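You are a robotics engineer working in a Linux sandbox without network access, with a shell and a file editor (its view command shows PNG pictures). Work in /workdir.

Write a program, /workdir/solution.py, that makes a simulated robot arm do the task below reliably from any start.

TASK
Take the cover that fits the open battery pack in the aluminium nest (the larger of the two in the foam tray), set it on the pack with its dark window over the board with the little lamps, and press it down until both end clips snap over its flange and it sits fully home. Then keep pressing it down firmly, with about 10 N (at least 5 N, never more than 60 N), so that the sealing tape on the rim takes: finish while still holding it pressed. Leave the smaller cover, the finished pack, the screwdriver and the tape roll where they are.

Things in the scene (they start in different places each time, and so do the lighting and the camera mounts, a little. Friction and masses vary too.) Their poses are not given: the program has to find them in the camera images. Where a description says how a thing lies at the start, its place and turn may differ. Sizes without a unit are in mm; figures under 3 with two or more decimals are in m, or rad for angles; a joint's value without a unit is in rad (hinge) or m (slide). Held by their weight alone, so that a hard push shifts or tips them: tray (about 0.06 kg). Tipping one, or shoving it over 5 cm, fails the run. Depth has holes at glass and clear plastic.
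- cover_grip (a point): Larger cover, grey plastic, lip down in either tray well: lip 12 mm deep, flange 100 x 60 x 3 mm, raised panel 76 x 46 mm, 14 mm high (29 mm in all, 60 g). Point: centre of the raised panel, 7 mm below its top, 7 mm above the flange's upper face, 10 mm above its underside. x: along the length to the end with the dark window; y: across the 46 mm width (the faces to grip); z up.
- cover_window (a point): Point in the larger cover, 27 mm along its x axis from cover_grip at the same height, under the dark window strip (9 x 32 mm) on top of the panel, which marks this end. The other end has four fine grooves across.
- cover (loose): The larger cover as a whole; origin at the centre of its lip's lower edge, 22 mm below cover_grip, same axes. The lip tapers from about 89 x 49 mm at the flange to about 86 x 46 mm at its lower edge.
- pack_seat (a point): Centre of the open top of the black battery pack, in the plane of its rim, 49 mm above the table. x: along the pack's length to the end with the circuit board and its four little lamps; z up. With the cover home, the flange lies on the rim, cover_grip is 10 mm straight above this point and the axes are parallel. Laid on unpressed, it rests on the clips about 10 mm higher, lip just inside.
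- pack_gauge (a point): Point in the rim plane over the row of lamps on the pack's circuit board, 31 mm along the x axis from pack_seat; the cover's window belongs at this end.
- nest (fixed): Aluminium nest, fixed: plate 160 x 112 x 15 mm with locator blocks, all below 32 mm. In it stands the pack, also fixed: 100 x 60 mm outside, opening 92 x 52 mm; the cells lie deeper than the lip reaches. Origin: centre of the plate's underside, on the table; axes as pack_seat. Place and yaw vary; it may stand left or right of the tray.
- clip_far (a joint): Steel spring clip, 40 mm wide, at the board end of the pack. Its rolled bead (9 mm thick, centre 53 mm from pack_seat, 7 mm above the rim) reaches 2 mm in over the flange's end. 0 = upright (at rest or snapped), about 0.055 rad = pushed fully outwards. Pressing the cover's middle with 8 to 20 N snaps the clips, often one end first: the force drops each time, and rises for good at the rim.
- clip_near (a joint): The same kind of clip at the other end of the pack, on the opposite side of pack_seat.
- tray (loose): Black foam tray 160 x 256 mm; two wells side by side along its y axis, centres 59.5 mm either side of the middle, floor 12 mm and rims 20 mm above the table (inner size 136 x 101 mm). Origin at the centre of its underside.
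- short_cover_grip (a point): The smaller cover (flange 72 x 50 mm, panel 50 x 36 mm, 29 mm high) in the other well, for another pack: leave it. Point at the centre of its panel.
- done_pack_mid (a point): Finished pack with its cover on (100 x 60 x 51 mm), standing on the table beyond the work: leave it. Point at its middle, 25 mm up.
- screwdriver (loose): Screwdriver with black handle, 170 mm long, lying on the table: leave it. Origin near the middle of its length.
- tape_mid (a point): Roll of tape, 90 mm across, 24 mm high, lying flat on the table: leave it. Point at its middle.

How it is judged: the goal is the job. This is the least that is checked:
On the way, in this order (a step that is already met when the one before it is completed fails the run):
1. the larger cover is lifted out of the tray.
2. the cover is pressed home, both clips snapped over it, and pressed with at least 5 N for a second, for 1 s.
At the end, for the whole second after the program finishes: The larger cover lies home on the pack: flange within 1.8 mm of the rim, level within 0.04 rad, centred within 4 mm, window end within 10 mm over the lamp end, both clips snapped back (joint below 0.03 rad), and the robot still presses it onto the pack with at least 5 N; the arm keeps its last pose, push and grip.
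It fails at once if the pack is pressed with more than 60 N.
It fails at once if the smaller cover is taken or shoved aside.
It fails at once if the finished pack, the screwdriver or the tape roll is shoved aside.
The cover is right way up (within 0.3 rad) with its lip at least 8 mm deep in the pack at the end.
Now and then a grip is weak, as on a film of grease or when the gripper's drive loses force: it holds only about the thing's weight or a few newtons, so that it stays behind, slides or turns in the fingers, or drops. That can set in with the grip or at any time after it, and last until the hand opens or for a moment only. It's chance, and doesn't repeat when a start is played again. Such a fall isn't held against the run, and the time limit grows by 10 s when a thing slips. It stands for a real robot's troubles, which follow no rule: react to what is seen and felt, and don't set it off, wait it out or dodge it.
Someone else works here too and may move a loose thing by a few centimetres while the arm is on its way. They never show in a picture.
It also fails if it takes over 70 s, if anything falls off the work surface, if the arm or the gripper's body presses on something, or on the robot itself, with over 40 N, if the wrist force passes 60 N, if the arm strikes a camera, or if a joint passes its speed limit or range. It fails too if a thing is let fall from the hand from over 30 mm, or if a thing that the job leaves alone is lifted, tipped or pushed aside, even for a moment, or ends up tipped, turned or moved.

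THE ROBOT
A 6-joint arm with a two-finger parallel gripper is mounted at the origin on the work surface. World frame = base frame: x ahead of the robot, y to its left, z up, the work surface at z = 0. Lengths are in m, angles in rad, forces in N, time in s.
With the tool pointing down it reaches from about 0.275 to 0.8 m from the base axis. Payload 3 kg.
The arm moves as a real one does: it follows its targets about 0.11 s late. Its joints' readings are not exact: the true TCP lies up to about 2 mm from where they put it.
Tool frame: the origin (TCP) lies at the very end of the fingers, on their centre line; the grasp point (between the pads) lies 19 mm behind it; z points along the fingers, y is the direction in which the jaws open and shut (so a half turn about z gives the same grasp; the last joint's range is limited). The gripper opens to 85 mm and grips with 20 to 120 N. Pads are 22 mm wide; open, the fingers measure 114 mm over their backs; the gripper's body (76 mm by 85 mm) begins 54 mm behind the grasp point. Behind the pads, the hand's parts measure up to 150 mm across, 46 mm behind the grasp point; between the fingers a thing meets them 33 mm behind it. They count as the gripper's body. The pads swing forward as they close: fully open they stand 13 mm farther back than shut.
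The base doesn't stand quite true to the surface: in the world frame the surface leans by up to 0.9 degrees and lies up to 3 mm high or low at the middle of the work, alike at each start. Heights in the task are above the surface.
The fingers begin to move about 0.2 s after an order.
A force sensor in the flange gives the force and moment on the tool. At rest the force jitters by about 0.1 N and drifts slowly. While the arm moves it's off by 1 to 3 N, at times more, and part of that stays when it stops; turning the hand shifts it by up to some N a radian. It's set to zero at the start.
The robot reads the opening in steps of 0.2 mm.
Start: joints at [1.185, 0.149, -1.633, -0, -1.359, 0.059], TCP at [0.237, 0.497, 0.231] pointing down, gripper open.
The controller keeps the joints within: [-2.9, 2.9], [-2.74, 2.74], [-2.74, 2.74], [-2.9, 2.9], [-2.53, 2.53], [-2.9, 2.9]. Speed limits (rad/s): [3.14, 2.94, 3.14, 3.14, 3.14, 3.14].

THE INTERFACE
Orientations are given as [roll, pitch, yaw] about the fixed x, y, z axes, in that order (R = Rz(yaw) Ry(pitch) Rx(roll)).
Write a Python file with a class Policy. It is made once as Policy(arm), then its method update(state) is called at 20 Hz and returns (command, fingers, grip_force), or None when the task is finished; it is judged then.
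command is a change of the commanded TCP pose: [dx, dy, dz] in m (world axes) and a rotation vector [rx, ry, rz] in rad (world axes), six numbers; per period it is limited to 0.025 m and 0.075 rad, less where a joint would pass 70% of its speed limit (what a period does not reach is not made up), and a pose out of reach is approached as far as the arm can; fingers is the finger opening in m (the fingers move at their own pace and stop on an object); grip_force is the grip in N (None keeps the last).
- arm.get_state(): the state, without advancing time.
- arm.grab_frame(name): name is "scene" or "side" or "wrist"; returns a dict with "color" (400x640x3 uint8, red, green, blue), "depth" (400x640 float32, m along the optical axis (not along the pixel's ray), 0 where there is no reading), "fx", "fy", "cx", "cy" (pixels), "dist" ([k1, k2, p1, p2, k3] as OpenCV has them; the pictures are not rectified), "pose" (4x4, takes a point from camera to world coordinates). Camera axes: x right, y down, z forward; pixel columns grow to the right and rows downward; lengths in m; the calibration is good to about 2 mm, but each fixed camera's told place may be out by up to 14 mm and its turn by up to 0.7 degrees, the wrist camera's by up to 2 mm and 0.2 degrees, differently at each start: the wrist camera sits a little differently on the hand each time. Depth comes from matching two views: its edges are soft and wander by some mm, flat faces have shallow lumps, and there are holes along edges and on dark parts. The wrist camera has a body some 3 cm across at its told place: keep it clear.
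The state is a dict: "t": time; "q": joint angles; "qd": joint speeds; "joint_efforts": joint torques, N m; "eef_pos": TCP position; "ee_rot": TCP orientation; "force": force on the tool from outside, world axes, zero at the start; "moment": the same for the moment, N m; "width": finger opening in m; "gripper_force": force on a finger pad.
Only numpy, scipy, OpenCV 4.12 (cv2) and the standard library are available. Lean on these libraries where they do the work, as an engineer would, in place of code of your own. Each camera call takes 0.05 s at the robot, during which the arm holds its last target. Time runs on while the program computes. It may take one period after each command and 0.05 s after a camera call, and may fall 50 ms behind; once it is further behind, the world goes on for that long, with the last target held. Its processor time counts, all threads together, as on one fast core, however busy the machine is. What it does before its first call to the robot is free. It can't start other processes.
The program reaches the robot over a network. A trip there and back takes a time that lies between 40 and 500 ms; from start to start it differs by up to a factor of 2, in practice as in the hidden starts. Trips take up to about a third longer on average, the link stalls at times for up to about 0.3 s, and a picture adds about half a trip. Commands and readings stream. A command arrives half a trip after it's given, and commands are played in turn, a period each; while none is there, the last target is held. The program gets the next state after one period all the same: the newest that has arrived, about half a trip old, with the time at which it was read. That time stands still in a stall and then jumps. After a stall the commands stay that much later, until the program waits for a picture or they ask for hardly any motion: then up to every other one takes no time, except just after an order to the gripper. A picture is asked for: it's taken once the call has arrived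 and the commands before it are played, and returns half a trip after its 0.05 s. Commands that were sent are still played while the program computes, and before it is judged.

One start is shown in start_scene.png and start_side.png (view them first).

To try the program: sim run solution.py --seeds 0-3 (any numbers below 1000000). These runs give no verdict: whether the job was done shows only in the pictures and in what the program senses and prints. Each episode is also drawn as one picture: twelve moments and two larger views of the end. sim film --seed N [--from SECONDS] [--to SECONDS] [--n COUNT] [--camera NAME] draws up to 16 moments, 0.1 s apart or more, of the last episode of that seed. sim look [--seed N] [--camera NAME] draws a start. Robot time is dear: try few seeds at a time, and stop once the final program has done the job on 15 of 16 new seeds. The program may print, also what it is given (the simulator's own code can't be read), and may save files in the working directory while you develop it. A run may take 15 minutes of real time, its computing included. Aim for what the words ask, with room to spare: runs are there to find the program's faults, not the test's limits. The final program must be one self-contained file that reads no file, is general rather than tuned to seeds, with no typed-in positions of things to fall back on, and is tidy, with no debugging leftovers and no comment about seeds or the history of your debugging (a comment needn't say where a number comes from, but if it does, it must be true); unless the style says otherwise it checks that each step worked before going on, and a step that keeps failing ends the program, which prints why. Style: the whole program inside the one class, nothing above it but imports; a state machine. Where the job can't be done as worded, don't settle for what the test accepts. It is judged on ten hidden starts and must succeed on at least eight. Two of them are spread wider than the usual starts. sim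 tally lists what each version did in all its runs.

```bash
cd /workdir; ls -la; sim --help; nproc
```

View /workdir/start_scene.png

View /workdir/start_side.png

```text
total 728
drwxr-xr-x  3 agent agent   4096 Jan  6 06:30 .
drwxr-xr-x 23 root  root    4096 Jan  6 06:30 ..
drwxr-xr-x  2 agent agent   4096 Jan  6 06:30 pics
-rw-r--r--  1 agent agent 353963 Jan  1  1970 start_scene.png
-rw-r--r--  1 agent agent 374272 Jan  1  1970 start_side.png
usage: sim [-h] {run,look,film,tally} ...

positional arguments:
  {run,look,film,tally}

options:
  -h, --help            show this help message and exit
4
```

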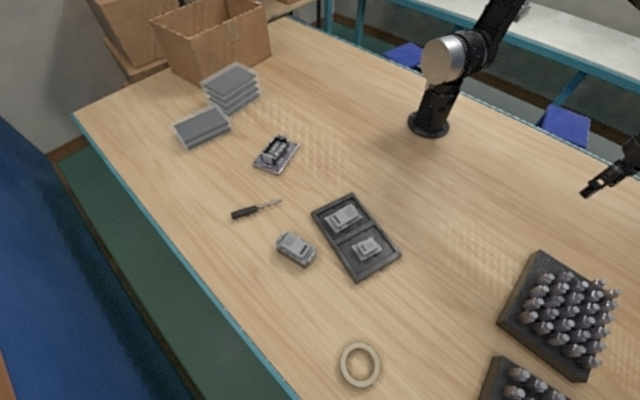

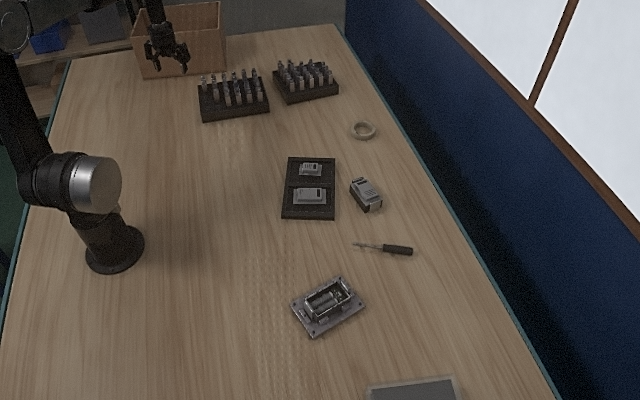

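```bash
cd /workdir; for c in run look film tally; do sim $c --help; done; ls pics; python3 -c "import cv2,scipy,numpy;print(cv2.__version__,scipy.__version__,numpy.__version__)"; python3 -c "import matplotlib"; for s in 1 2 3 4 5 6; do sim look --seed $s --camera side; done
```

```text
usage: sim run [-h] [--seeds SEEDS] [--film] program

positional arguments:
  program

options:
  -h, --help     show this help message and exit
  --seeds SEEDS
  --film
usage: sim look [-h] [--seed SEED] [--camera CAMERA]

options:
  -h, --help       show this help message and exit
  --seed SEED
  --camera CAMERA
usage: sim film [-h] [--seed SEED] [--from START] [--to STOP] [--n N]
                [--camera CAMERA]

options:
  -h, --help       show this help message and exit
  --seed SEED
  --from START
  --to STOP
  --n N
  --camera CAMERA
usage: sim tally [-h] [program]

positional arguments:
  program

options:
  -h, --help  show this help message and exit
4.12.0 1.16.1 2.3.5
picture: /workdir/pics/look_1.png
picture: /workdir/pics/look_2.png
picture: /workdir/pics/look_3.png
picture: /workdir/pics/look_4.png
picture: /workdir/pics/look_5.png
picture: /workdir/pics/look_6.png
Traceback (most recent call last):
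  File "<string>", line 1, in <module>
    import matplotlib
ModuleNotFoundError: No module named 'matplotlib'
```

```bash
cd /workdir; python3 -c "
import cv2,numpy as np
im=[cv2.imread(f'pics/look_{i}.png') for i in range(1,7)]
print(im[0].shape)
cv2.imwrite('pics/m.png',np.vstack([np.hstack(im[i:i+2]) for i in (0,2,4)]))"
```

View /workdir/pics/m.png

```text
(400, 640, 3)
```

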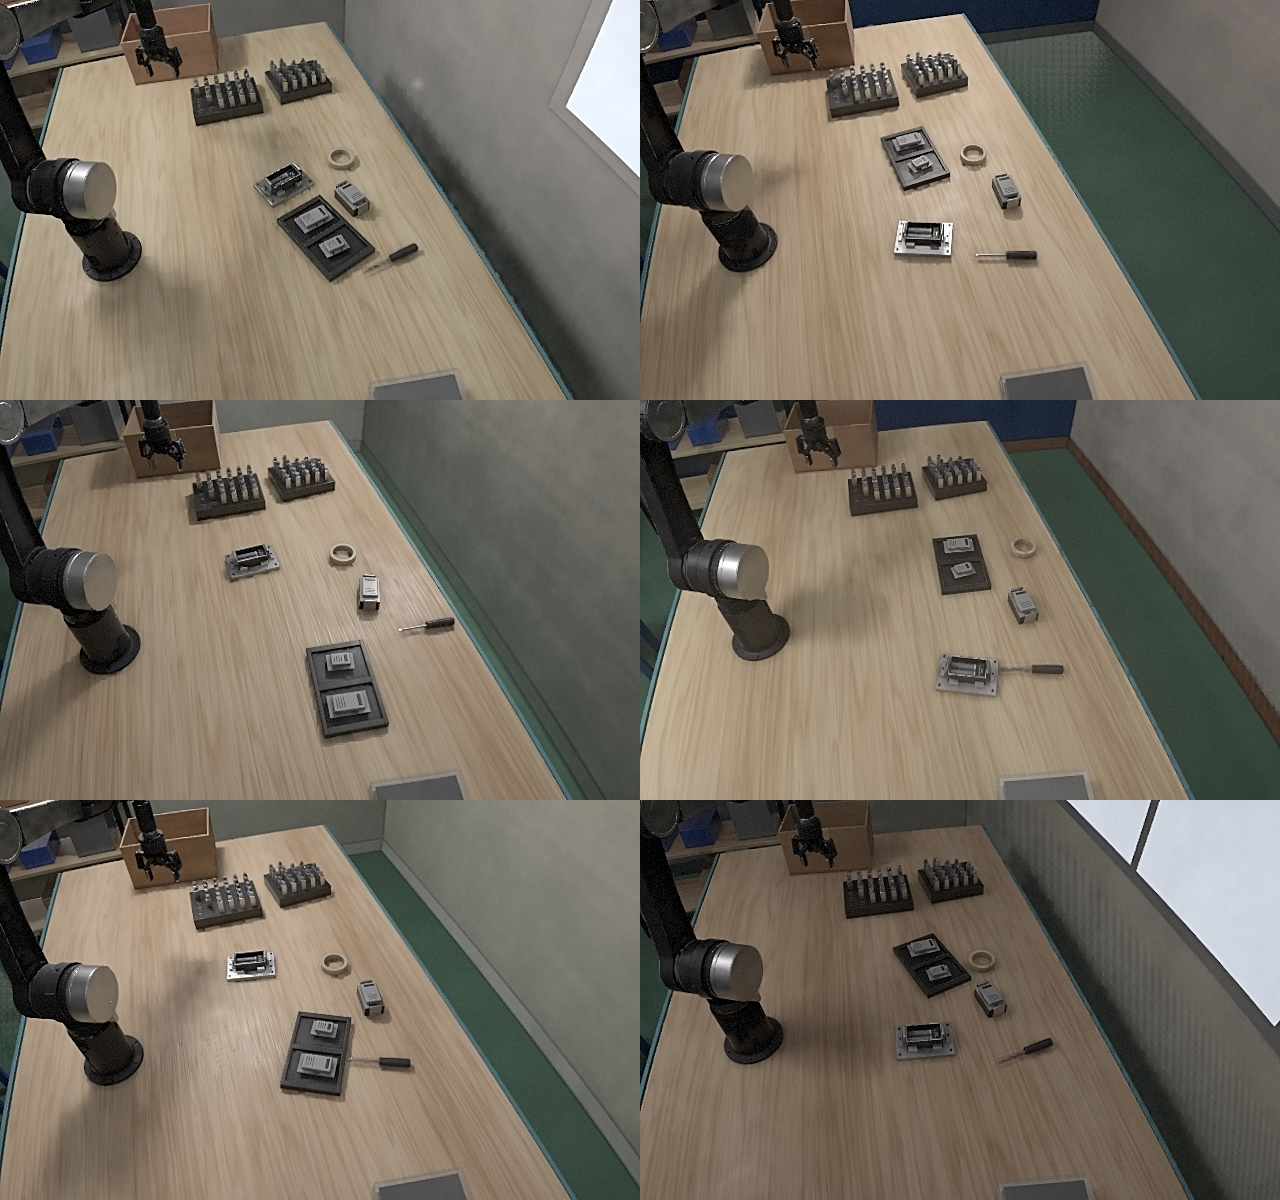

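```bash
cd /workdir; mkdir -p data; cat > probe.py <<'E'
import numpy as np, pickle, time
from scipy.spatial.transform import Rotation as Ro
class Policy:
    def __init__(s, arm):
        s.arm=arm; s.g=s.run(); s.rec=[]; s.id=int(time.time()*10)%10**7
    def update(s, st):
        s.st=st
        return next(s.g,None)
    def shot(s,n):
        f=s.arm.grab_frame(n); st=s.arm.get_state(); s.rec.append((n,f,st)); 
        T=np.eye(4);T[:3,:3]=Ro.from_euler('xyz',st['ee_rot']).as_matrix();T[:3,3]=st['eef_pos']
        print(n,st['t'],f['fx'],f['fy'],f['cx'],f['cy'],f['dist'],'\n',np.round(f['pose'],4),'\n',np.round(np.linalg.inv(T)@f['pose'],4),st['q'])
    def go(s,p,R):
        n=int(max(np.linalg.norm(p-s.p)/0.012,(R*s.R.inv()).magnitude()/0.035,4))+1
        u=np.diff(0.5-0.5*np.cos(np.linspace(0,np.pi,n+1)))
        d=np.r_[p-s.p,(R*s.R.inv()).as_rotvec()]
        for k in u: yield d*k,0.085,None
        s.p=p;s.R=R
        for k in range(14):
            yield np.zeros(6),0.085,None
        print(s.st['t'],s.st['eef_pos']-p,s.st['force'])
    def run(s):
        print(s.st)
        s.p=np.array(s.st['eef_pos']);s.R=Ro.from_euler('xyz',s.st['ee_rot'])
        for n in('scene','side','wrist'): s.shot(n)
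        y=s.st['ee_rot'][2]
        R=Ro.from_euler('xyz',[np.pi,0,y-1.185])
        yield from s.go(np.array([.45,0,.3]),R); s.shot('wrist')
        yield from s.go(np.array([.45,-.15,.17]),R); s.shot('wrist')
        yield from s.go(np.array([.45,.15,.17]),R); s.shot('wrist')
        pickle.dump(s.rec,open('data/p0.pkl','wb'))
E
sim run probe.py --seeds 2
```

```text
seed 2: ran (9.52 s)
  peaks (forces smoothed over 0.04 s; joint_speed as a share of its limit): {'wrist_N': 1.39, 'joint_speed': 0.27}
  printed:
    {'t': 0.0, 'q': array([ 1.18490171e+00,  1.49610869e-01, -1.63354110e+00,  8.04164281e-05,
           -1.35950005e+00,  5.89031284e-02]), 'qd': array([-0.00061993, -0.00095642,  0.00125467,  0.00097573,  0.00075396,
           -0.00164086]), 'joint_efforts': array([ 5.43113635e-02, -3.48489481e+01,  2.01195314e+01, -7.01257594e-01,
           -1.24685826e-02, -5.72639012e-03]), 'eef_pos': array([0.23651944, 0.49627322, 0.23074882]), 'ee_rot': array([-3.14157654e+00,  1.06215728e-03,  1.12598168e+00]), 'force': array([0., 0., 0.]), 'moment': array([-0.00013504,  0.00127801,  0.00096374]), 'gripper_force': 0.0, 'width': 0.08537399999999999}
    scene 0.1917 266.59716718119194 266.59716718119194 315.9500373464174 198.43930886925224 [-0.03834068  0.          0.          0.          0.        ] 
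     [[-0.6505  0.6427 -0.4046  0.9473]
     [ 0.7595  0.5462 -0.3534  0.2572]
     [-0.0061 -0.5372 -0.8434  0.7456]
     [ 0.      0.      0.      1.    ]] 
     [[ 0.4056  0.7702 -0.4922  0.0895]
     [-0.914   0.3452 -0.2132  0.7445]
     [ 0.0057  0.5364  0.844  -0.515 ]
     [ 0.      0.      0.      1.    ]] [ 1.18489861e+00  1.49607757e-01 -1.63354523e+00  7.76358024e-05
     -1.35949944e+00  5.88999608e-02]
    side 0.4667 418.3616280251137 418.3616280251137 318.5190169478441 202.37863946133942 [-0.10854729  0.          0.          0.          0.        ] 
     [[ 0.961  -0.201   0.1902  0.4018]
     [-0.2763 -0.7336  0.6209 -0.7946]
     [ 0.0147 -0.6492 -0.7605  0.9831]
     [ 0.      0.      0.      1.    ]] 
     [[ 0.164  -0.748   0.6431 -1.095 ]
     [ 0.9863  0.1342 -0.0955  0.7046]
     [-0.0149  0.65    0.7598 -0.7512]
     [ 0.      0.      0.      1.    ]] [ 1.18489577e+00  1.49610181e-01 -1.63354345e+00  7.89040941e-05
     -1.35950015e+00  5.88962320e-02]
    wrist 0.7417 324.63613048031607 324.63613048031607 319.03819180390394 202.74879314175442 [0.02049264 0.         0.         0.         0.        ] 
     [[ 0.9025 -0.4136 -0.1202  0.2627]
     [-0.4307 -0.8659 -0.2543  0.5632]
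     [ 0.0011  0.2813 -0.9596  0.3742]
     [ 0.      0.      0.      1.    ]] 
     [[-5.000e-04 -9.599e-01 -2.802e-01  7.160e-02]
     [ 1.000e+00 -8.000e-04  1.000e-03 -5.200e-03]
     [-1.100e-03 -2.802e-01  9.599e-01 -1.435e-01]
     [ 0.000e+00  0.000e+00  0.000e+00  1.000e+00]] [ 1.18489897e+00  1.49607394e-01 -1.63354306e+00  8.00119902e-05
     -1.35949515e+00  5.88998032e-02]
    3.7417 [-9.50939525e-06  2.92302007e-04  5.07876064e-04] [-0.60735797 -1.45198607  0.50850417]
    wrist 4.0167 324.63613048031607 324.63613048031607 319.03819180390394 202.74879314175442 [0.02049264 0.         0.         0.         0.        ] 
     [[-5.960e-02 -9.585e-01 -2.788e-01  5.217e-01]
     [-9.982e-01  5.740e-02  1.570e-02  1.200e-03]
     [ 9.000e-04  2.793e-01 -9.602e-01  4.441e-01]
     [ 0.000e+00  0.000e+00  0.000e+00  1.000e+00]] 
     [[-5.000e-04 -9.599e-01 -2.802e-01  7.160e-02]
     [ 1.000e+00 -8.000e-04  1.000e-03 -5.100e-03]
     [-1.100e-03 -2.802e-01  9.599e-01 -1.435e-01]
     [ 0.000e+00  0.000e+00  0.000e+00  1.000e+00]] [ 7.25598824e-02 -1.44757842e-01 -1.78856924e+00  8.67448588e-05
     -1.49675573e+00  1.31640898e-01]
    5.5667 [1.12588880e-04 3.72240917e-05 6.24170526e-04] [-1.60657997 -0.8153454   0.69887195]
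    wrist 5.8583 324.63613048031607 324.63613048031607 319.03819180390394 202.74879314175442 [0.02049264 0.         0.         0.         0.        ] 
     [[-0.0596 -0.9584 -0.2791  0.5217]
     [-0.9982  0.0576  0.0155 -0.149 ]
     [ 0.0012  0.2795 -0.9601  0.3141]
     [ 0.      0.      0.      1.    ]] 
     [[-5.000e-04 -9.599e-01 -2.802e-01  7.160e-02]
     [ 1.000e+00 -8.000e-04  1.000e-03 -5.200e-03]
     [-1.100e-03 -2.802e-01  9.599e-01 -1.436e-01]
     [ 0.000e+00  0.000e+00  0.000e+00  1.000e+00]] [-2.53391419e-01 -3.91970632e-03 -1.92018287e+00  7.86249225e-05
     -1.22457967e+00 -1.94213818e-01]
    7.8583 [-9.14191194e-05  1.81650561e-05  4.16283611e-04] [-1.83545607 -1.512562   -0.46844116]
    wrist 8.1417 324.63613048031607 324.63613048031607 319.03819180390394 202.74879314175442 [0.02049264 0.         0.         0.         0.        ] 
     [[-5.980e-02 -9.584e-01 -2.791e-01  5.216e-01]
     [-9.982e-01  5.760e-02  1.600e-02  1.511e-01]
     [ 7.000e-04  2.795e-01 -9.601e-01  3.140e-01]
     [ 0.000e+00  0.000e+00  0.000e+00  1.000e+00]] 
     [[-6.000e-04 -9.599e-01 -2.803e-01  7.160e-02]
     [ 1.000e+00 -9.000e-04  1.000e-03 -5.100e-03]
     [-1.200e-03 -2.803e-01  9.599e-01 -1.435e-01]
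     [ 0.000e+00  0.000e+00  0.000e+00  1.000e+00]] [ 3.90627544e-01 -3.82115368e-03 -1.92005476e+00  7.68888574e-05
     -1.22446166e+00  4.49841815e-01]
seed 2 drawn, picture: /workdir/pics/film_1_2.png
1 run
```

```bash
cd /workdir; cat > v.py <<'E'
import pickle,numpy as np,cv2,sys
rec=pickle.load(open(sys.argv[1],'rb'))
def pts(f):
    K=np.array([[f['fx'],0,f['cx']],[0,f['fy'],f['cy']],[0,0,1]])
    uv=np.stack(np.meshgrid(np.arange(640.),np.arange(400.)),-1).reshape(-1,1,2)
    r=cv2.undistortPoints(uv,K,np.array(f['dist'])).reshape(400,640,2)
    P=np.dstack([r,np.ones((400,640))])*f['depth'][...,None]
    return P@f['pose'][:3,:3].T+f['pose'][:3,3]
rows=[]
for i in map(int,sys.argv[2:]):
    f=rec[i][1];P=pts(f)
    h=cv2.applyColorMap(np.clip((P[...,2]+.01)/.08*255,0,255).astype('u1'),cv2.COLORMAP_TURBO);h[f['depth']==0]=0
    rows.append(np.hstack([f['color'][...,::-1],h]))
cv2.imwrite('pics/m.png',np.vstack(rows))
E
python3 v.py data/p0.pkl 0 1 3 4 5
```

View /workdir/pics/m.png

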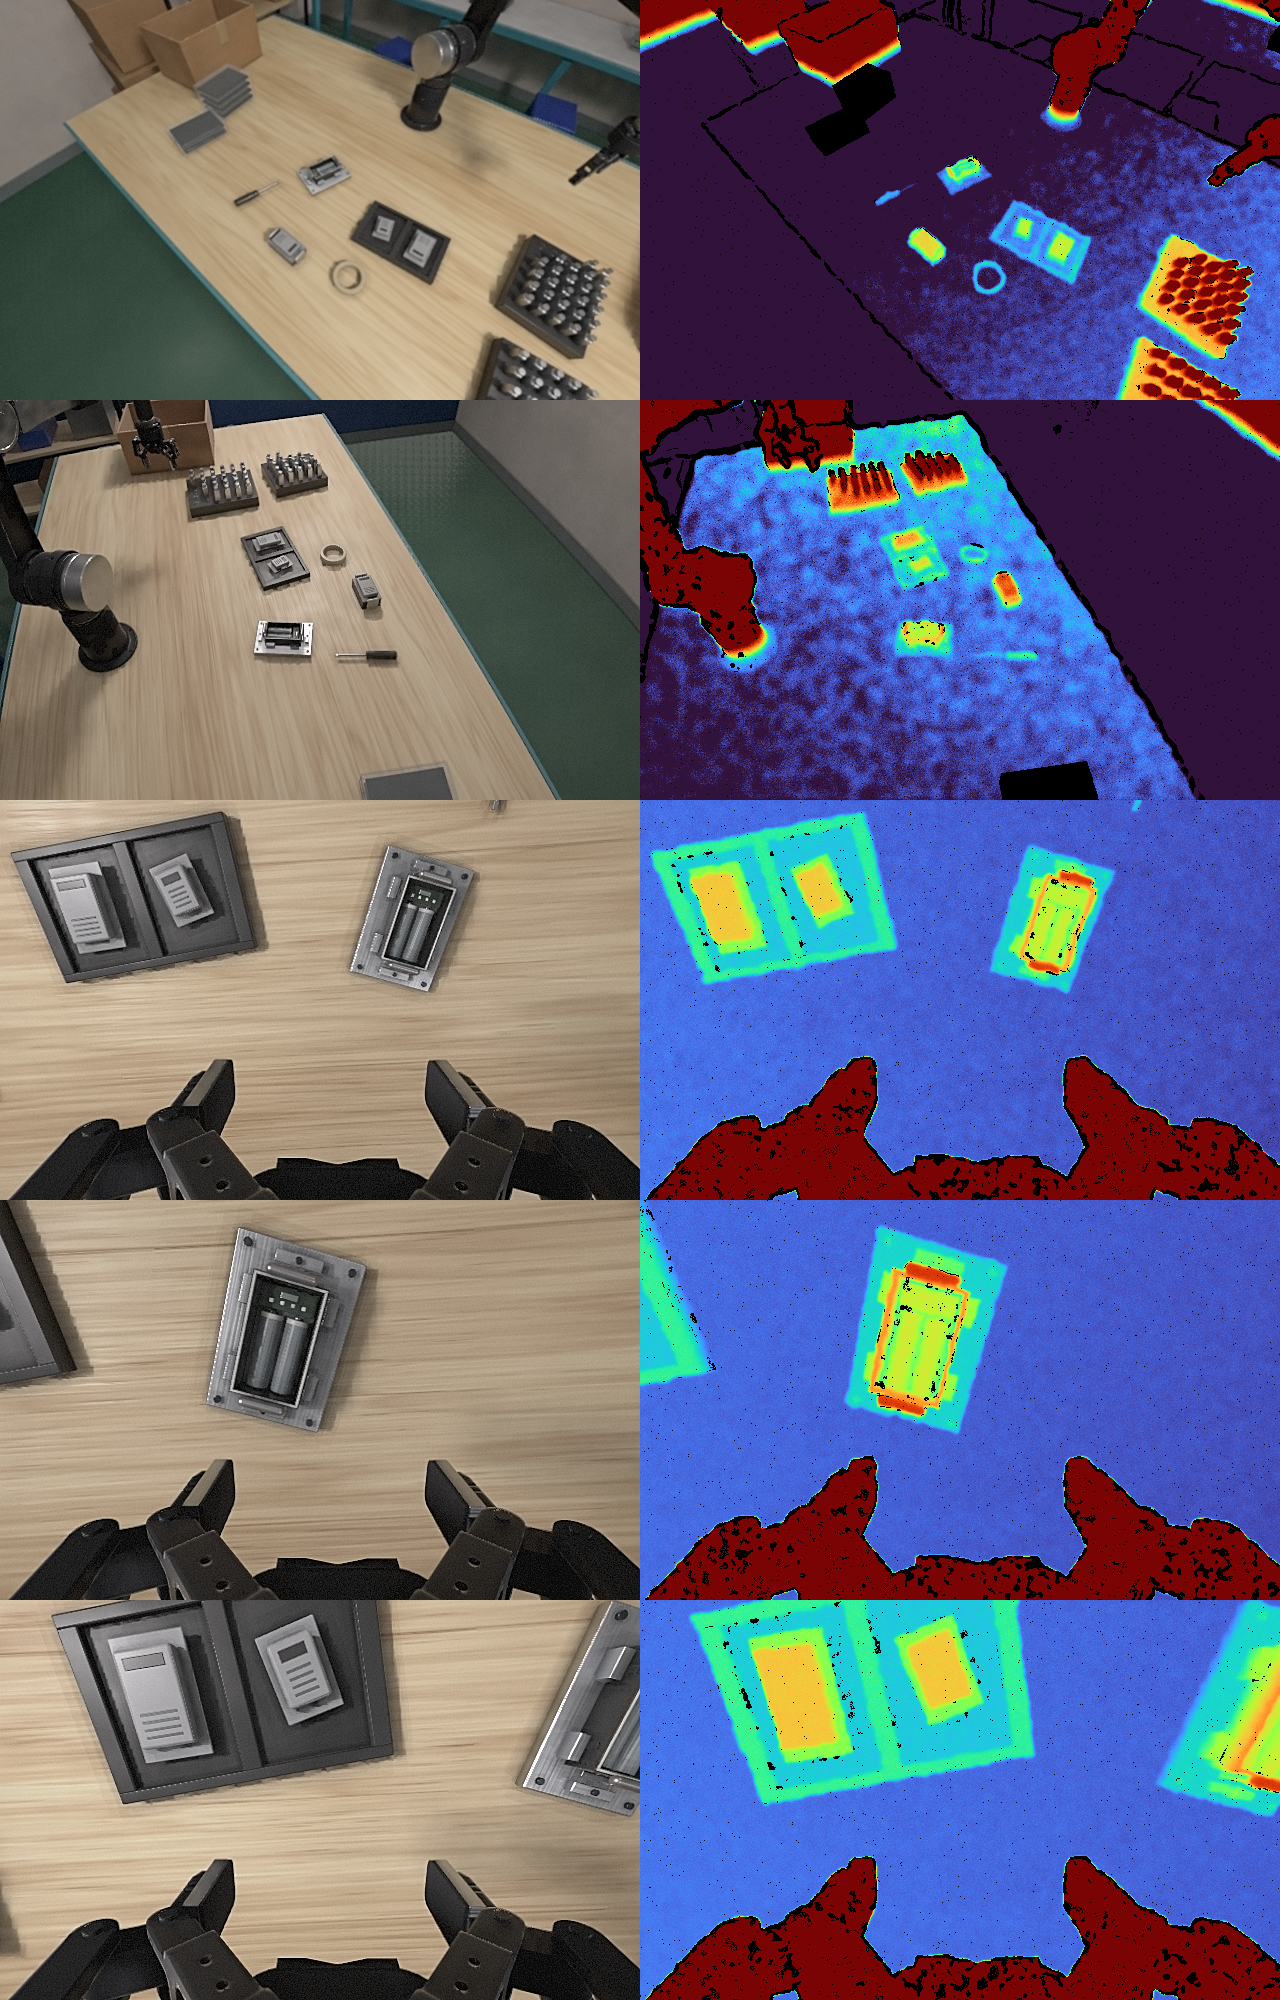

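```bash
cd /workdir; cat > coarse.py <<'E'
import numpy as np, cv2
def cloud(f):
    K=np.array([[f['fx'],0,f['cx']],[0,f['fy'],f['cy']],[0,0,1]])
    uv=np.stack(np.meshgrid(np.arange(640.),np.arange(400.)),-1).reshape(-1,1,2)
    r=cv2.undistortPoints(uv,K,np.array(f['dist'])).reshape(400,640,2)
    P=np.dstack([r,np.ones((400,640))])*f['depth'][...,None]
    return (P@f['pose'][:3,:3].T+f['pose'][:3,3])[f['depth']>0]
def table(P):
    Q=P[(abs(P[:,2])<.04)][::7]
    rng=np.random.default_rng(0);A=np.c_[Q[:,:2],np.ones(len(Q))]
    best=None
    i=rng.integers(len(Q),size=(150,3)); C=(np.linalg.pinv(A[i])@Q[i,2][...,None])[...,0]
    r=Q[:,2,None]-A@C.T
    c=C[np.argmax((abs(r)<.003).sum(0)-3*(r<-.008).sum(0))]
    for t in(.005,.004,.003):
        m=abs(Q[:,2]-A@c)<t;c=np.linalg.lstsq(A[m],Q[m,2],rcond=None)[0]
    return c
TRAY=[(0,0,160,256,20),(0,59.5,136,101,12),(0,-59.5,136,101,12),(0,59.5,100,60,27),(0,59.5,76,46,41),(0,-59.5,72,50,27),(0,-59.5,50,36,41)]
NEST=[(0,0,160,112,15),(0,0,100,60,49),(0,0,92,52,34),(53,0,9,40,58),(-53,0,9,40,58)]
def match(H,W,cell,boxes,yaws):
    hx,hy=boxes[0][2]/2+10,boxes[0][3]/2+10
    n=int(np.hypot(hx,hy)/cell)+1
    X,Y=np.meshgrid(*[np.arange(-n,n+1)*cell]*2)
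    H,W=[cv2.copyMakeBorder(a,n,n,n,n,cv2.BORDER_CONSTANT) for a in (H,W)]
    out=[]
    for a in yaws:
        x=X*np.cos(a)+Y*np.sin(a);y=-X*np.sin(a)+Y*np.cos(a)
        T=np.zeros(X.shape,'f4');M=((abs(x)<hx)&(abs(y)<hy)).astype('f4')
        for cx,cy,l,w,h in boxes:T[(abs(x-cx)<l/2)&(abs(y-cy)<w/2)]=h
        T=cv2.GaussianBlur(T,(0,0),3/cell)*M
        cc=lambda a,b:cv2.matchTemplate(a,b,cv2.TM_CCORR)
        s=(2*cc(H*W,T)-cc(H*H*W,M)-cc(W,T*T)+cc(W,T*T)*1)/(T*T).sum()
        s=(2*cc(H*W,T)-cc(H*H*W,M))/(T*T).sum()
        _,v,_,loc=cv2.minMaxLoc(s);out.append((v,loc,a))
    return max(out)
def survey(f):
    P=cloud(f);r=np.hypot(P[:,0],P[:,1]);P=P[(r>.2)&(r<.9)&(P[:,0]>0.1)]
    c=table(P);h=P[:,2]-P[:,:2]@c[:2]-c[2]
    cell=.005;o=np.array([.1,-.8]);ij=np.round((P[:,:2]-o)/cell).astype(int)
    m=(ij>=0).all(1)&(ij<[150,320]).all(1)&(h>-.02)&(h<.12)
    k=ij[m,1]*150+ij[m,0];N=np.bincount(k,minlength=150*320).reshape(320,150).astype('f4');S=np.bincount(k,h[m]*1e3,150*320).reshape(320,150).astype('f4')
    N=cv2.GaussianBlur(N,(3,3),.5);S=cv2.GaussianBlur(S,(3,3),.5)
    W=(N>.02).astype('f4');H=S/np.maximum(N,1e-6)*W
    res=[]
    for b,ys in((TRAY,np.arange(-np.pi,np.pi,.13)),(NEST,np.arange(-np.pi/2,np.pi/2,.13))):
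        v,loc,a=match(H,W,5,b,ys);res.append((v,o+np.array(loc)*cell,a))
    return c,res
if __name__=='__main__':
    import pickle,time
    rec=pickle.load(open('data/p0.pkl','rb'))
    for i in(0,1,3):
        t=time.time();print(survey(rec[i][1]),time.time()-t)
E
python3 coarse.py
```

```text
(array([ 0.00316689,  0.01590016, -0.01372007]), [(0.960773766040802, array([0.535, 0.235]), np.float64(0.10840734641020422)), (0.8925420641899109, array([ 0.49, -0.11]), np.float64(-0.2707963267948976))]) 0.6984298229217529
(array([ 0.01143691,  0.00920454, -0.0064429 ]), [(0.9080410599708557, array([0.555, 0.24 ]), np.float64(0.10840734641020422)), (0.904212236404419, array([ 0.515, -0.095]), np.float64(-0.4007963267948975))]) 0.5381104946136475
(array([ 0.00078507,  0.00513291, -0.00157405]), [(0.9659091234207153, array([0.54 , 0.225]), np.float64(0.10840734641020422)), (0.928804337978363, array([ 0.495, -0.115]), np.float64(-0.2707963267948976))]) 0.7276430130004883
```

```bash
cd /workdir; cat > probe2.py <<'E'
import pickle,time
from scipy.spatial.transform import Rotation as Ro
class Policy:
    def __init__(s, arm):
        s.arm=arm; s.g=s.run(); s.rec=[]; s.id=int(time.time()*10)%10**7
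    def update(s, st):
        s.st=st
        return next(s.g,None)
    def shot(s,n):
        f=s.arm.grab_frame(n); st=s.arm.get_state(); s.rec.append((n,f,st)); return f
    def go(s,p,R):
        n=int(max(np.linalg.norm(p-s.p)/0.012,(R*s.R.inv()).magnitude()/0.035,4))+1
        u=np.diff(0.5-0.5*np.cos(np.linspace(0,np.pi,n+1)))
        d=np.r_[p-s.p,(R*s.R.inv()).as_rotvec()]
        for k in u: yield d*k,0.085,None
        s.p=p;s.R=R
        for k in range(12):
            yield np.zeros(6),0.085,None
    def run(s):
        s.p=np.array(s.st['eef_pos']);s.R=Ro.from_euler('xyz',s.st['ee_rot'])
        c,(t,n)=survey(s.shot('scene'));print(c,t,n)
        yield from s.go(np.r_[n[1],.12],Ro.from_euler('xyz',[np.pi,0,n[2]])); s.shot('wrist')
        p=t[1]+.0595*np.array([-np.sin(t[2]),np.cos(t[2])]); a=(t[2]+np.pi/2)%np.pi-np.pi/2
        yield from s.go(np.r_[p,.11],Ro.from_euler('xyz',[np.pi,0,a])); s.shot('wrist')
        yield from s.go(np.r_[p,.06],Ro.from_euler('xyz',[np.pi,0,a])); s.shot('wrist')
        yield from s.go(np.r_[(p+n[1])/2+[.08,0],.25],Ro.from_euler('xyz',[np.pi,0,0])); s.shot('wrist')
        pickle.dump(s.rec,open(f'data/q{s.id}.pkl','wb'));print(s.id)
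E
(sed '/^if __name__/,$d' coarse.py; cat probe2.py) > p2.py; sim run p2.py --seeds 5-7; ls data
```

```text
seed 5: ran (10.8 s, 0.49 s of it while the program computed)
  peaks (forces smoothed over 0.04 s; joint_speed as a share of its limit): {'wrist_N': 1.81, 'joint_speed': 0.23}
  printed:
    [-1.88986446e-03 -9.38340032e-05  7.56971450e-03] (0.9336274266242981, array([ 0.575, -0.15 ]), np.float64(2.708407346410202)) (0.9204419851303101, array([0.455, 0.245]), np.float64(-0.14079632679489773))
    2172379
seed 6: ran (11.16 s, 0.49 s of it while the program computed)
  peaks (forces smoothed over 0.04 s; joint_speed as a share of its limit): {'wrist_N': 1.81, 'joint_speed': 0.28}
  printed:
    [0.007943   0.0063494  0.00029095] (0.9072200059890747, array([0.565, 0.205]), np.float64(0.2384073464102041)) (0.9086230397224426, array([ 0.49, -0.11]), np.float64(-0.14079632679489773))
    2172378
seed 7: ran (11.15 s, 0.23 s of it while the program computed)
  peaks (forces smoothed over 0.04 s; joint_speed as a share of its limit): {'wrist_N': 1.73, 'joint_speed': 0.26}
  printed:
    [-0.00416602  0.00844465 -0.00231018] (0.9412006735801697, array([ 0.575, -0.215]), np.float64(3.0984073464102018)) (0.8895046710968018, array([0.38, 0.3 ]), np.float64(-0.14079632679489773))
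    2172380
seed 5 drawn, picture: /workdir/pics/film_4_5.png
seed 6 drawn, picture: /workdir/pics/film_4_6.png
seed 7 drawn, picture: /workdir/pics/film_4_7.png
3 run
p0.pkl
q2172378.pkl
q2172379.pkl
q2172380.pkl
```

```bash
cd /workdir; python3 - <<'E'
import pickle,glob,cv2,numpy as np
from coarse import *
rows=[]
for n in sorted(glob.glob('data/q*')):
    rec=pickle.load(open(n,'rb'))
    a=[];b=[]
    for i in (1,2,3):
        f=rec[i][1];c=table(cloud(f));print(c, c@[.5,0,1])
        K=np.array([[f['fx'],0,f['cx']],[0,f['fy'],f['cy']],[0,0,1]])
        uv=np.stack(np.meshgrid(np.arange(640.),np.arange(400.)),-1).reshape(-1,1,2)
        r=cv2.undistortPoints(uv,K,np.array(f['dist'])).reshape(400,640,2)
        P=(np.dstack([r,np.ones((400,640))])*f['depth'][...,None])@f['pose'][:3,:3].T+f['pose'][:3,3]
        h=P[...,2]-P[...,:2]@c[:2]-c[2]
        h=cv2.applyColorMap(np.clip(h/.065*255,0,255).astype('u1'),cv2.COLORMAP_TURBO);h[f['depth']==0]=0
        a.append(cv2.resize(f['color'][40:330,200:440,::-1],None,fx=1.4,fy=1.4,interpolation=cv2.INTER_CUBIC));a.append(cv2.resize(h[40:330,200:440],None,fx=1.4,fy=1.4))
    rows.append(np.hstack(a))
cv2.imwrite('pics/m.png',np.vstack(rows))
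E
```

View /workdir/pics/m.png

```text
[0.00028871 0.00794001 0.00164126] 0.001785613441405214
[-0.00126811  0.00595006  0.00201737] 0.0013833123376008369
[-0.00149272  0.00542262  0.00254231] 0.0017959533504510433
[-0.00054621  0.00511659  0.0007534 ] 0.0004802958110723388
[0.00129354 0.00690577 0.0005408 ] 0.0011875721061215016
[0.00123049 0.00696084 0.0004814 ] 0.001096642205318305
[-0.00284542  0.00471396  0.00266793] 0.0012452170235015582
[-0.00012951  0.00646759  0.00254132] 0.0024765631820200663
[-0.00044593  0.00656986  0.00271549] 0.002492521512661646
```

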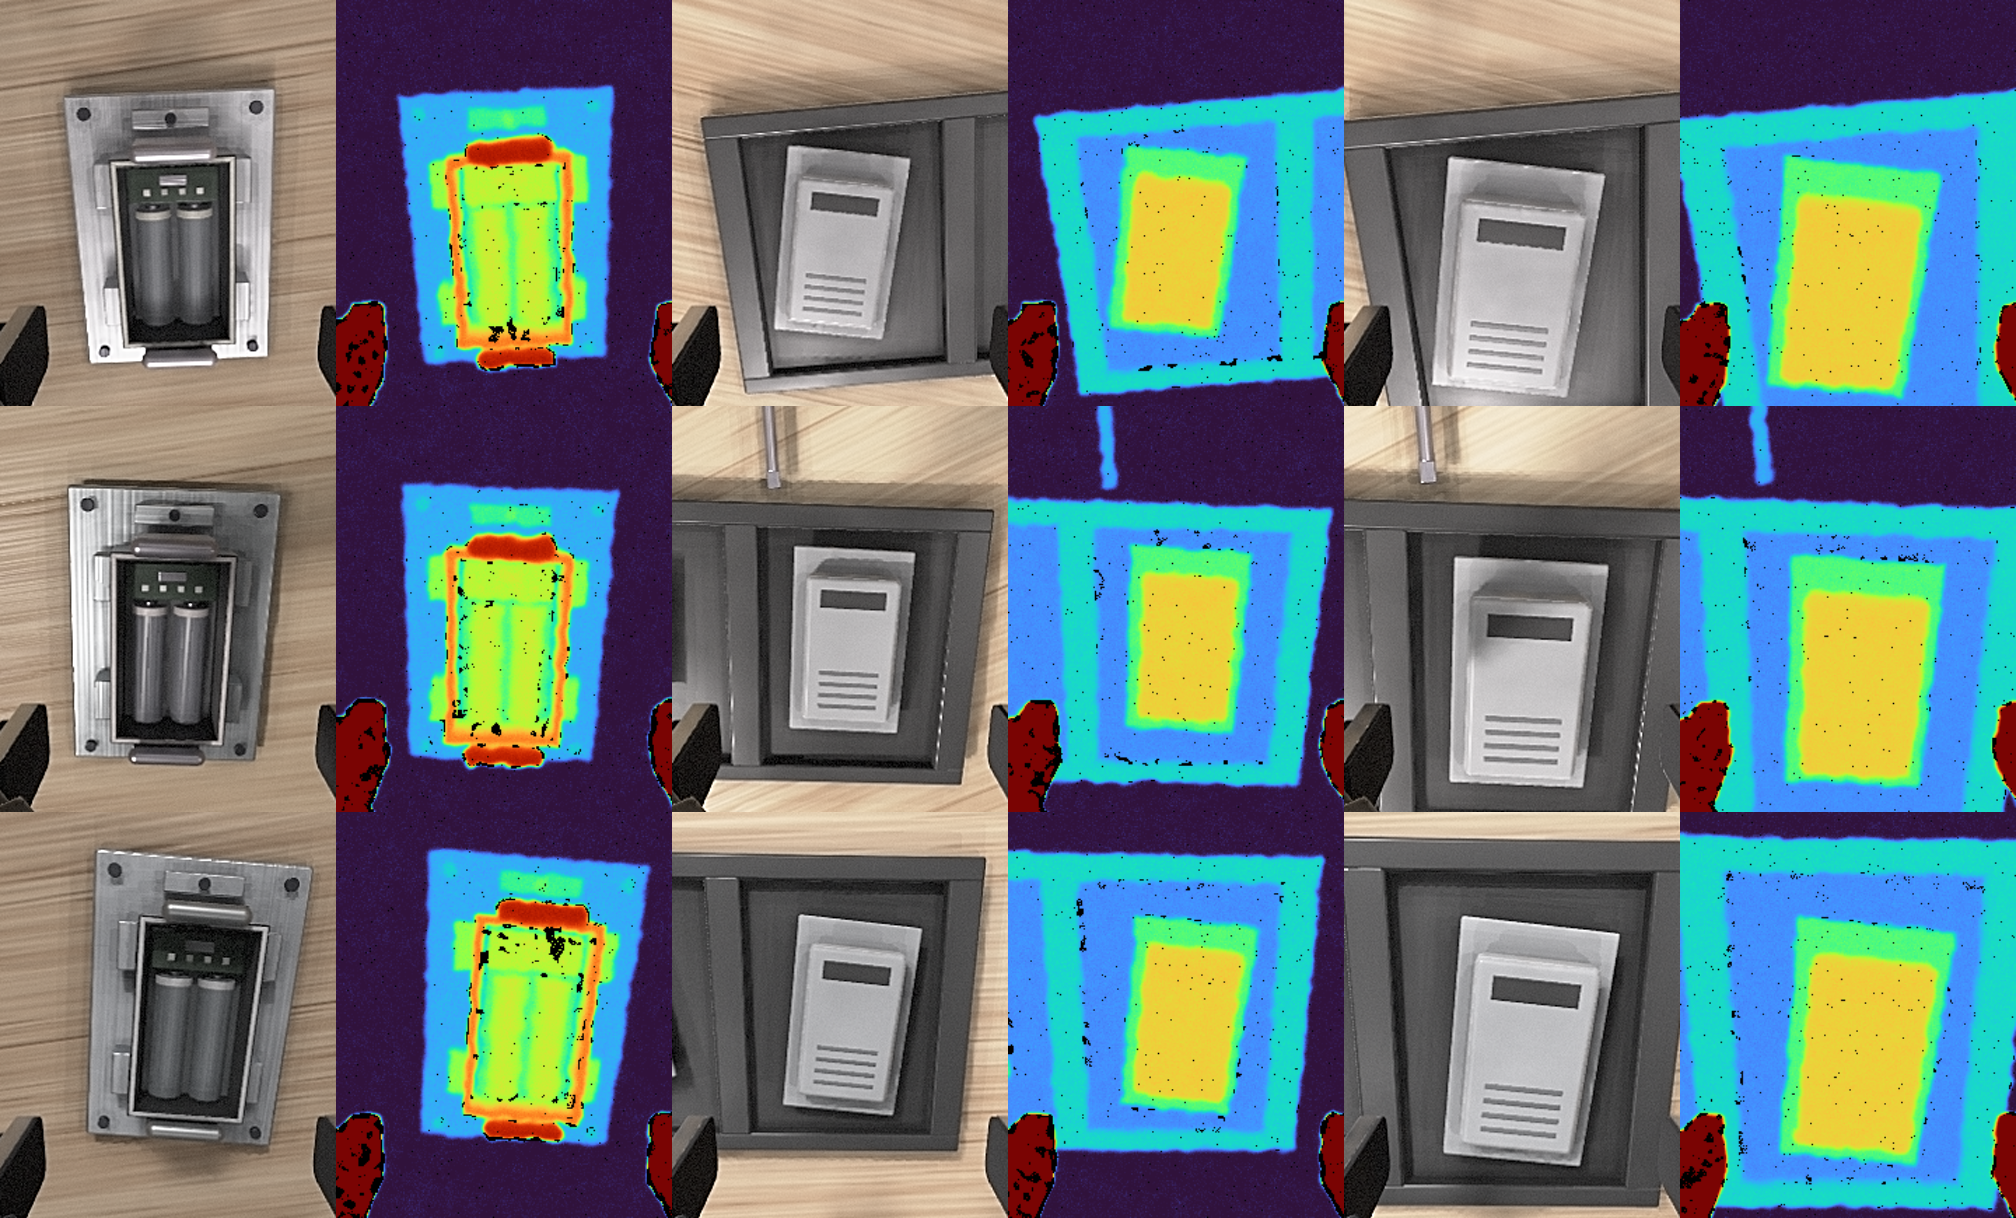

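```bash
cd /workdir; cat > r.py <<'E'
import pickle,glob,cv2,numpy as np
from coarse import *
def rect(f,c,p,a,h,res=.25):
    X,Y=np.meshgrid(np.arange(-65,65.01,res)/1e3,np.arange(-40,40.01,res)/1e3)
    x=p[0]+X*np.cos(a)-Y*np.sin(a);y=p[1]+X*np.sin(a)+Y*np.cos(a);z=c[0]*x+c[1]*y+c[2]+h
    Q=(np.dstack([x,y,z])-f['pose'][:3,3])@f['pose'][:3,:3];u=Q[...,:2]/Q[...,2:];u*=1+f['dist'][0]*(u**2).sum(-1,keepdims=True)
    return cv2.remap(f['color'][...,::-1],(u*f['fx']+[f['cx'],f['cy']]).astype('f4'),None,cv2.INTER_CUBIC)
rows=[]
for n in sorted(glob.glob('data/q*')):
    rec=pickle.load(open(n,'rb'))
    f=rec[1][1];P=cloud(f);c=table(P);h=P[:,2]-P[:,:2]@c[:2]-c[2];e=rec[1][2]['eef_pos']
    m=(np.hypot(*(P[:,:2]-e[:2]).T)<.11)&(h>.011)&(h<.04)
    mm=(np.hypot(*(P[:,:2]-e[:2]).T)<.08)&(h>.043)&(h<.065)
    cell=.001;o=e[:2]-.12;ij=np.round((P[:,:2]-o)/cell).astype(int);m=(ij>=0).all(1)&(ij<240).all(1)&(h<.08)
    k=ij[m,1]*240+ij[m,0];N=np.bincount(k,minlength=240*240).reshape(240,240).astype('f4');S=np.bincount(k,h[m]*1e3,240*240).reshape(240,240).astype('f4');W=(N>0).astype('f4');H=S/np.maximum(N,1e-6)
    v,loc,a=match(H,W,1,NEST,rec[1][2]['ee_rot'][2]+np.arange(-.15,.15,.01));p=o+np.array(loc)*cell;print(v,p,a)
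    A=[rect(f,c,p,a,.049),rect(f,c,p,a,.035)]
    print('board',np.median(h[np.hypot(*(P[:,:2]-p-.033*np.array([np.cos(a),np.sin(a)])).T)<.006]),'plate',np.median(h[(h>.012)&(h<.018)]),'clip',np.percentile(h[mm],99))
    f=rec[3][1];P=cloud(f);c=table(P);h=P[:,2]-P[:,:2]@c[:2]-c[2];e=rec[3][2]['eef_pos']
    m=(np.hypot(*(P[:,:2]-e[:2]).T)<.065)&(h>.037)&(h<.045);(p,s,a)=cv2.minAreaRect(P[m,:2].astype('f4'));a=np.radians(a)-(np.pi/2 if s[0]<s[1] else 0);print(s,np.median(h[m]))
    A.append(rect(f,c,p,a,np.median(h[m])));rows.append(np.hstack(A))
cv2.imwrite('pics/m.png',np.vstack(rows))
E
python3 r.py
```

View /workdir/pics/m.png

```text
0.8166437745094299 [ 0.48610825 -0.10874244] -0.10072478972667107
board 0.03565860871492215 plate 0.014857133505130982 clip 0.061193037889802154
(0.07895150780677795, 0.11833061277866364) 0.04085544712066573
0.8180784583091736 [0.45591537 0.24836267] -0.1712328463178686
board 0.03582870131928999 plate 0.014995332596867809 clip 0.06077231963945077
(0.10223457962274551, 0.1043572723865509) 0.04067652160707807
0.8285079002380371 [0.39691135 0.28965523] -0.2208898471753876
board 0.035509124350900034 plate 0.014975257060069682 clip 0.0609354347130537
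(0.11961562931537628, 0.08752427995204926) 0.040683527861904406
```

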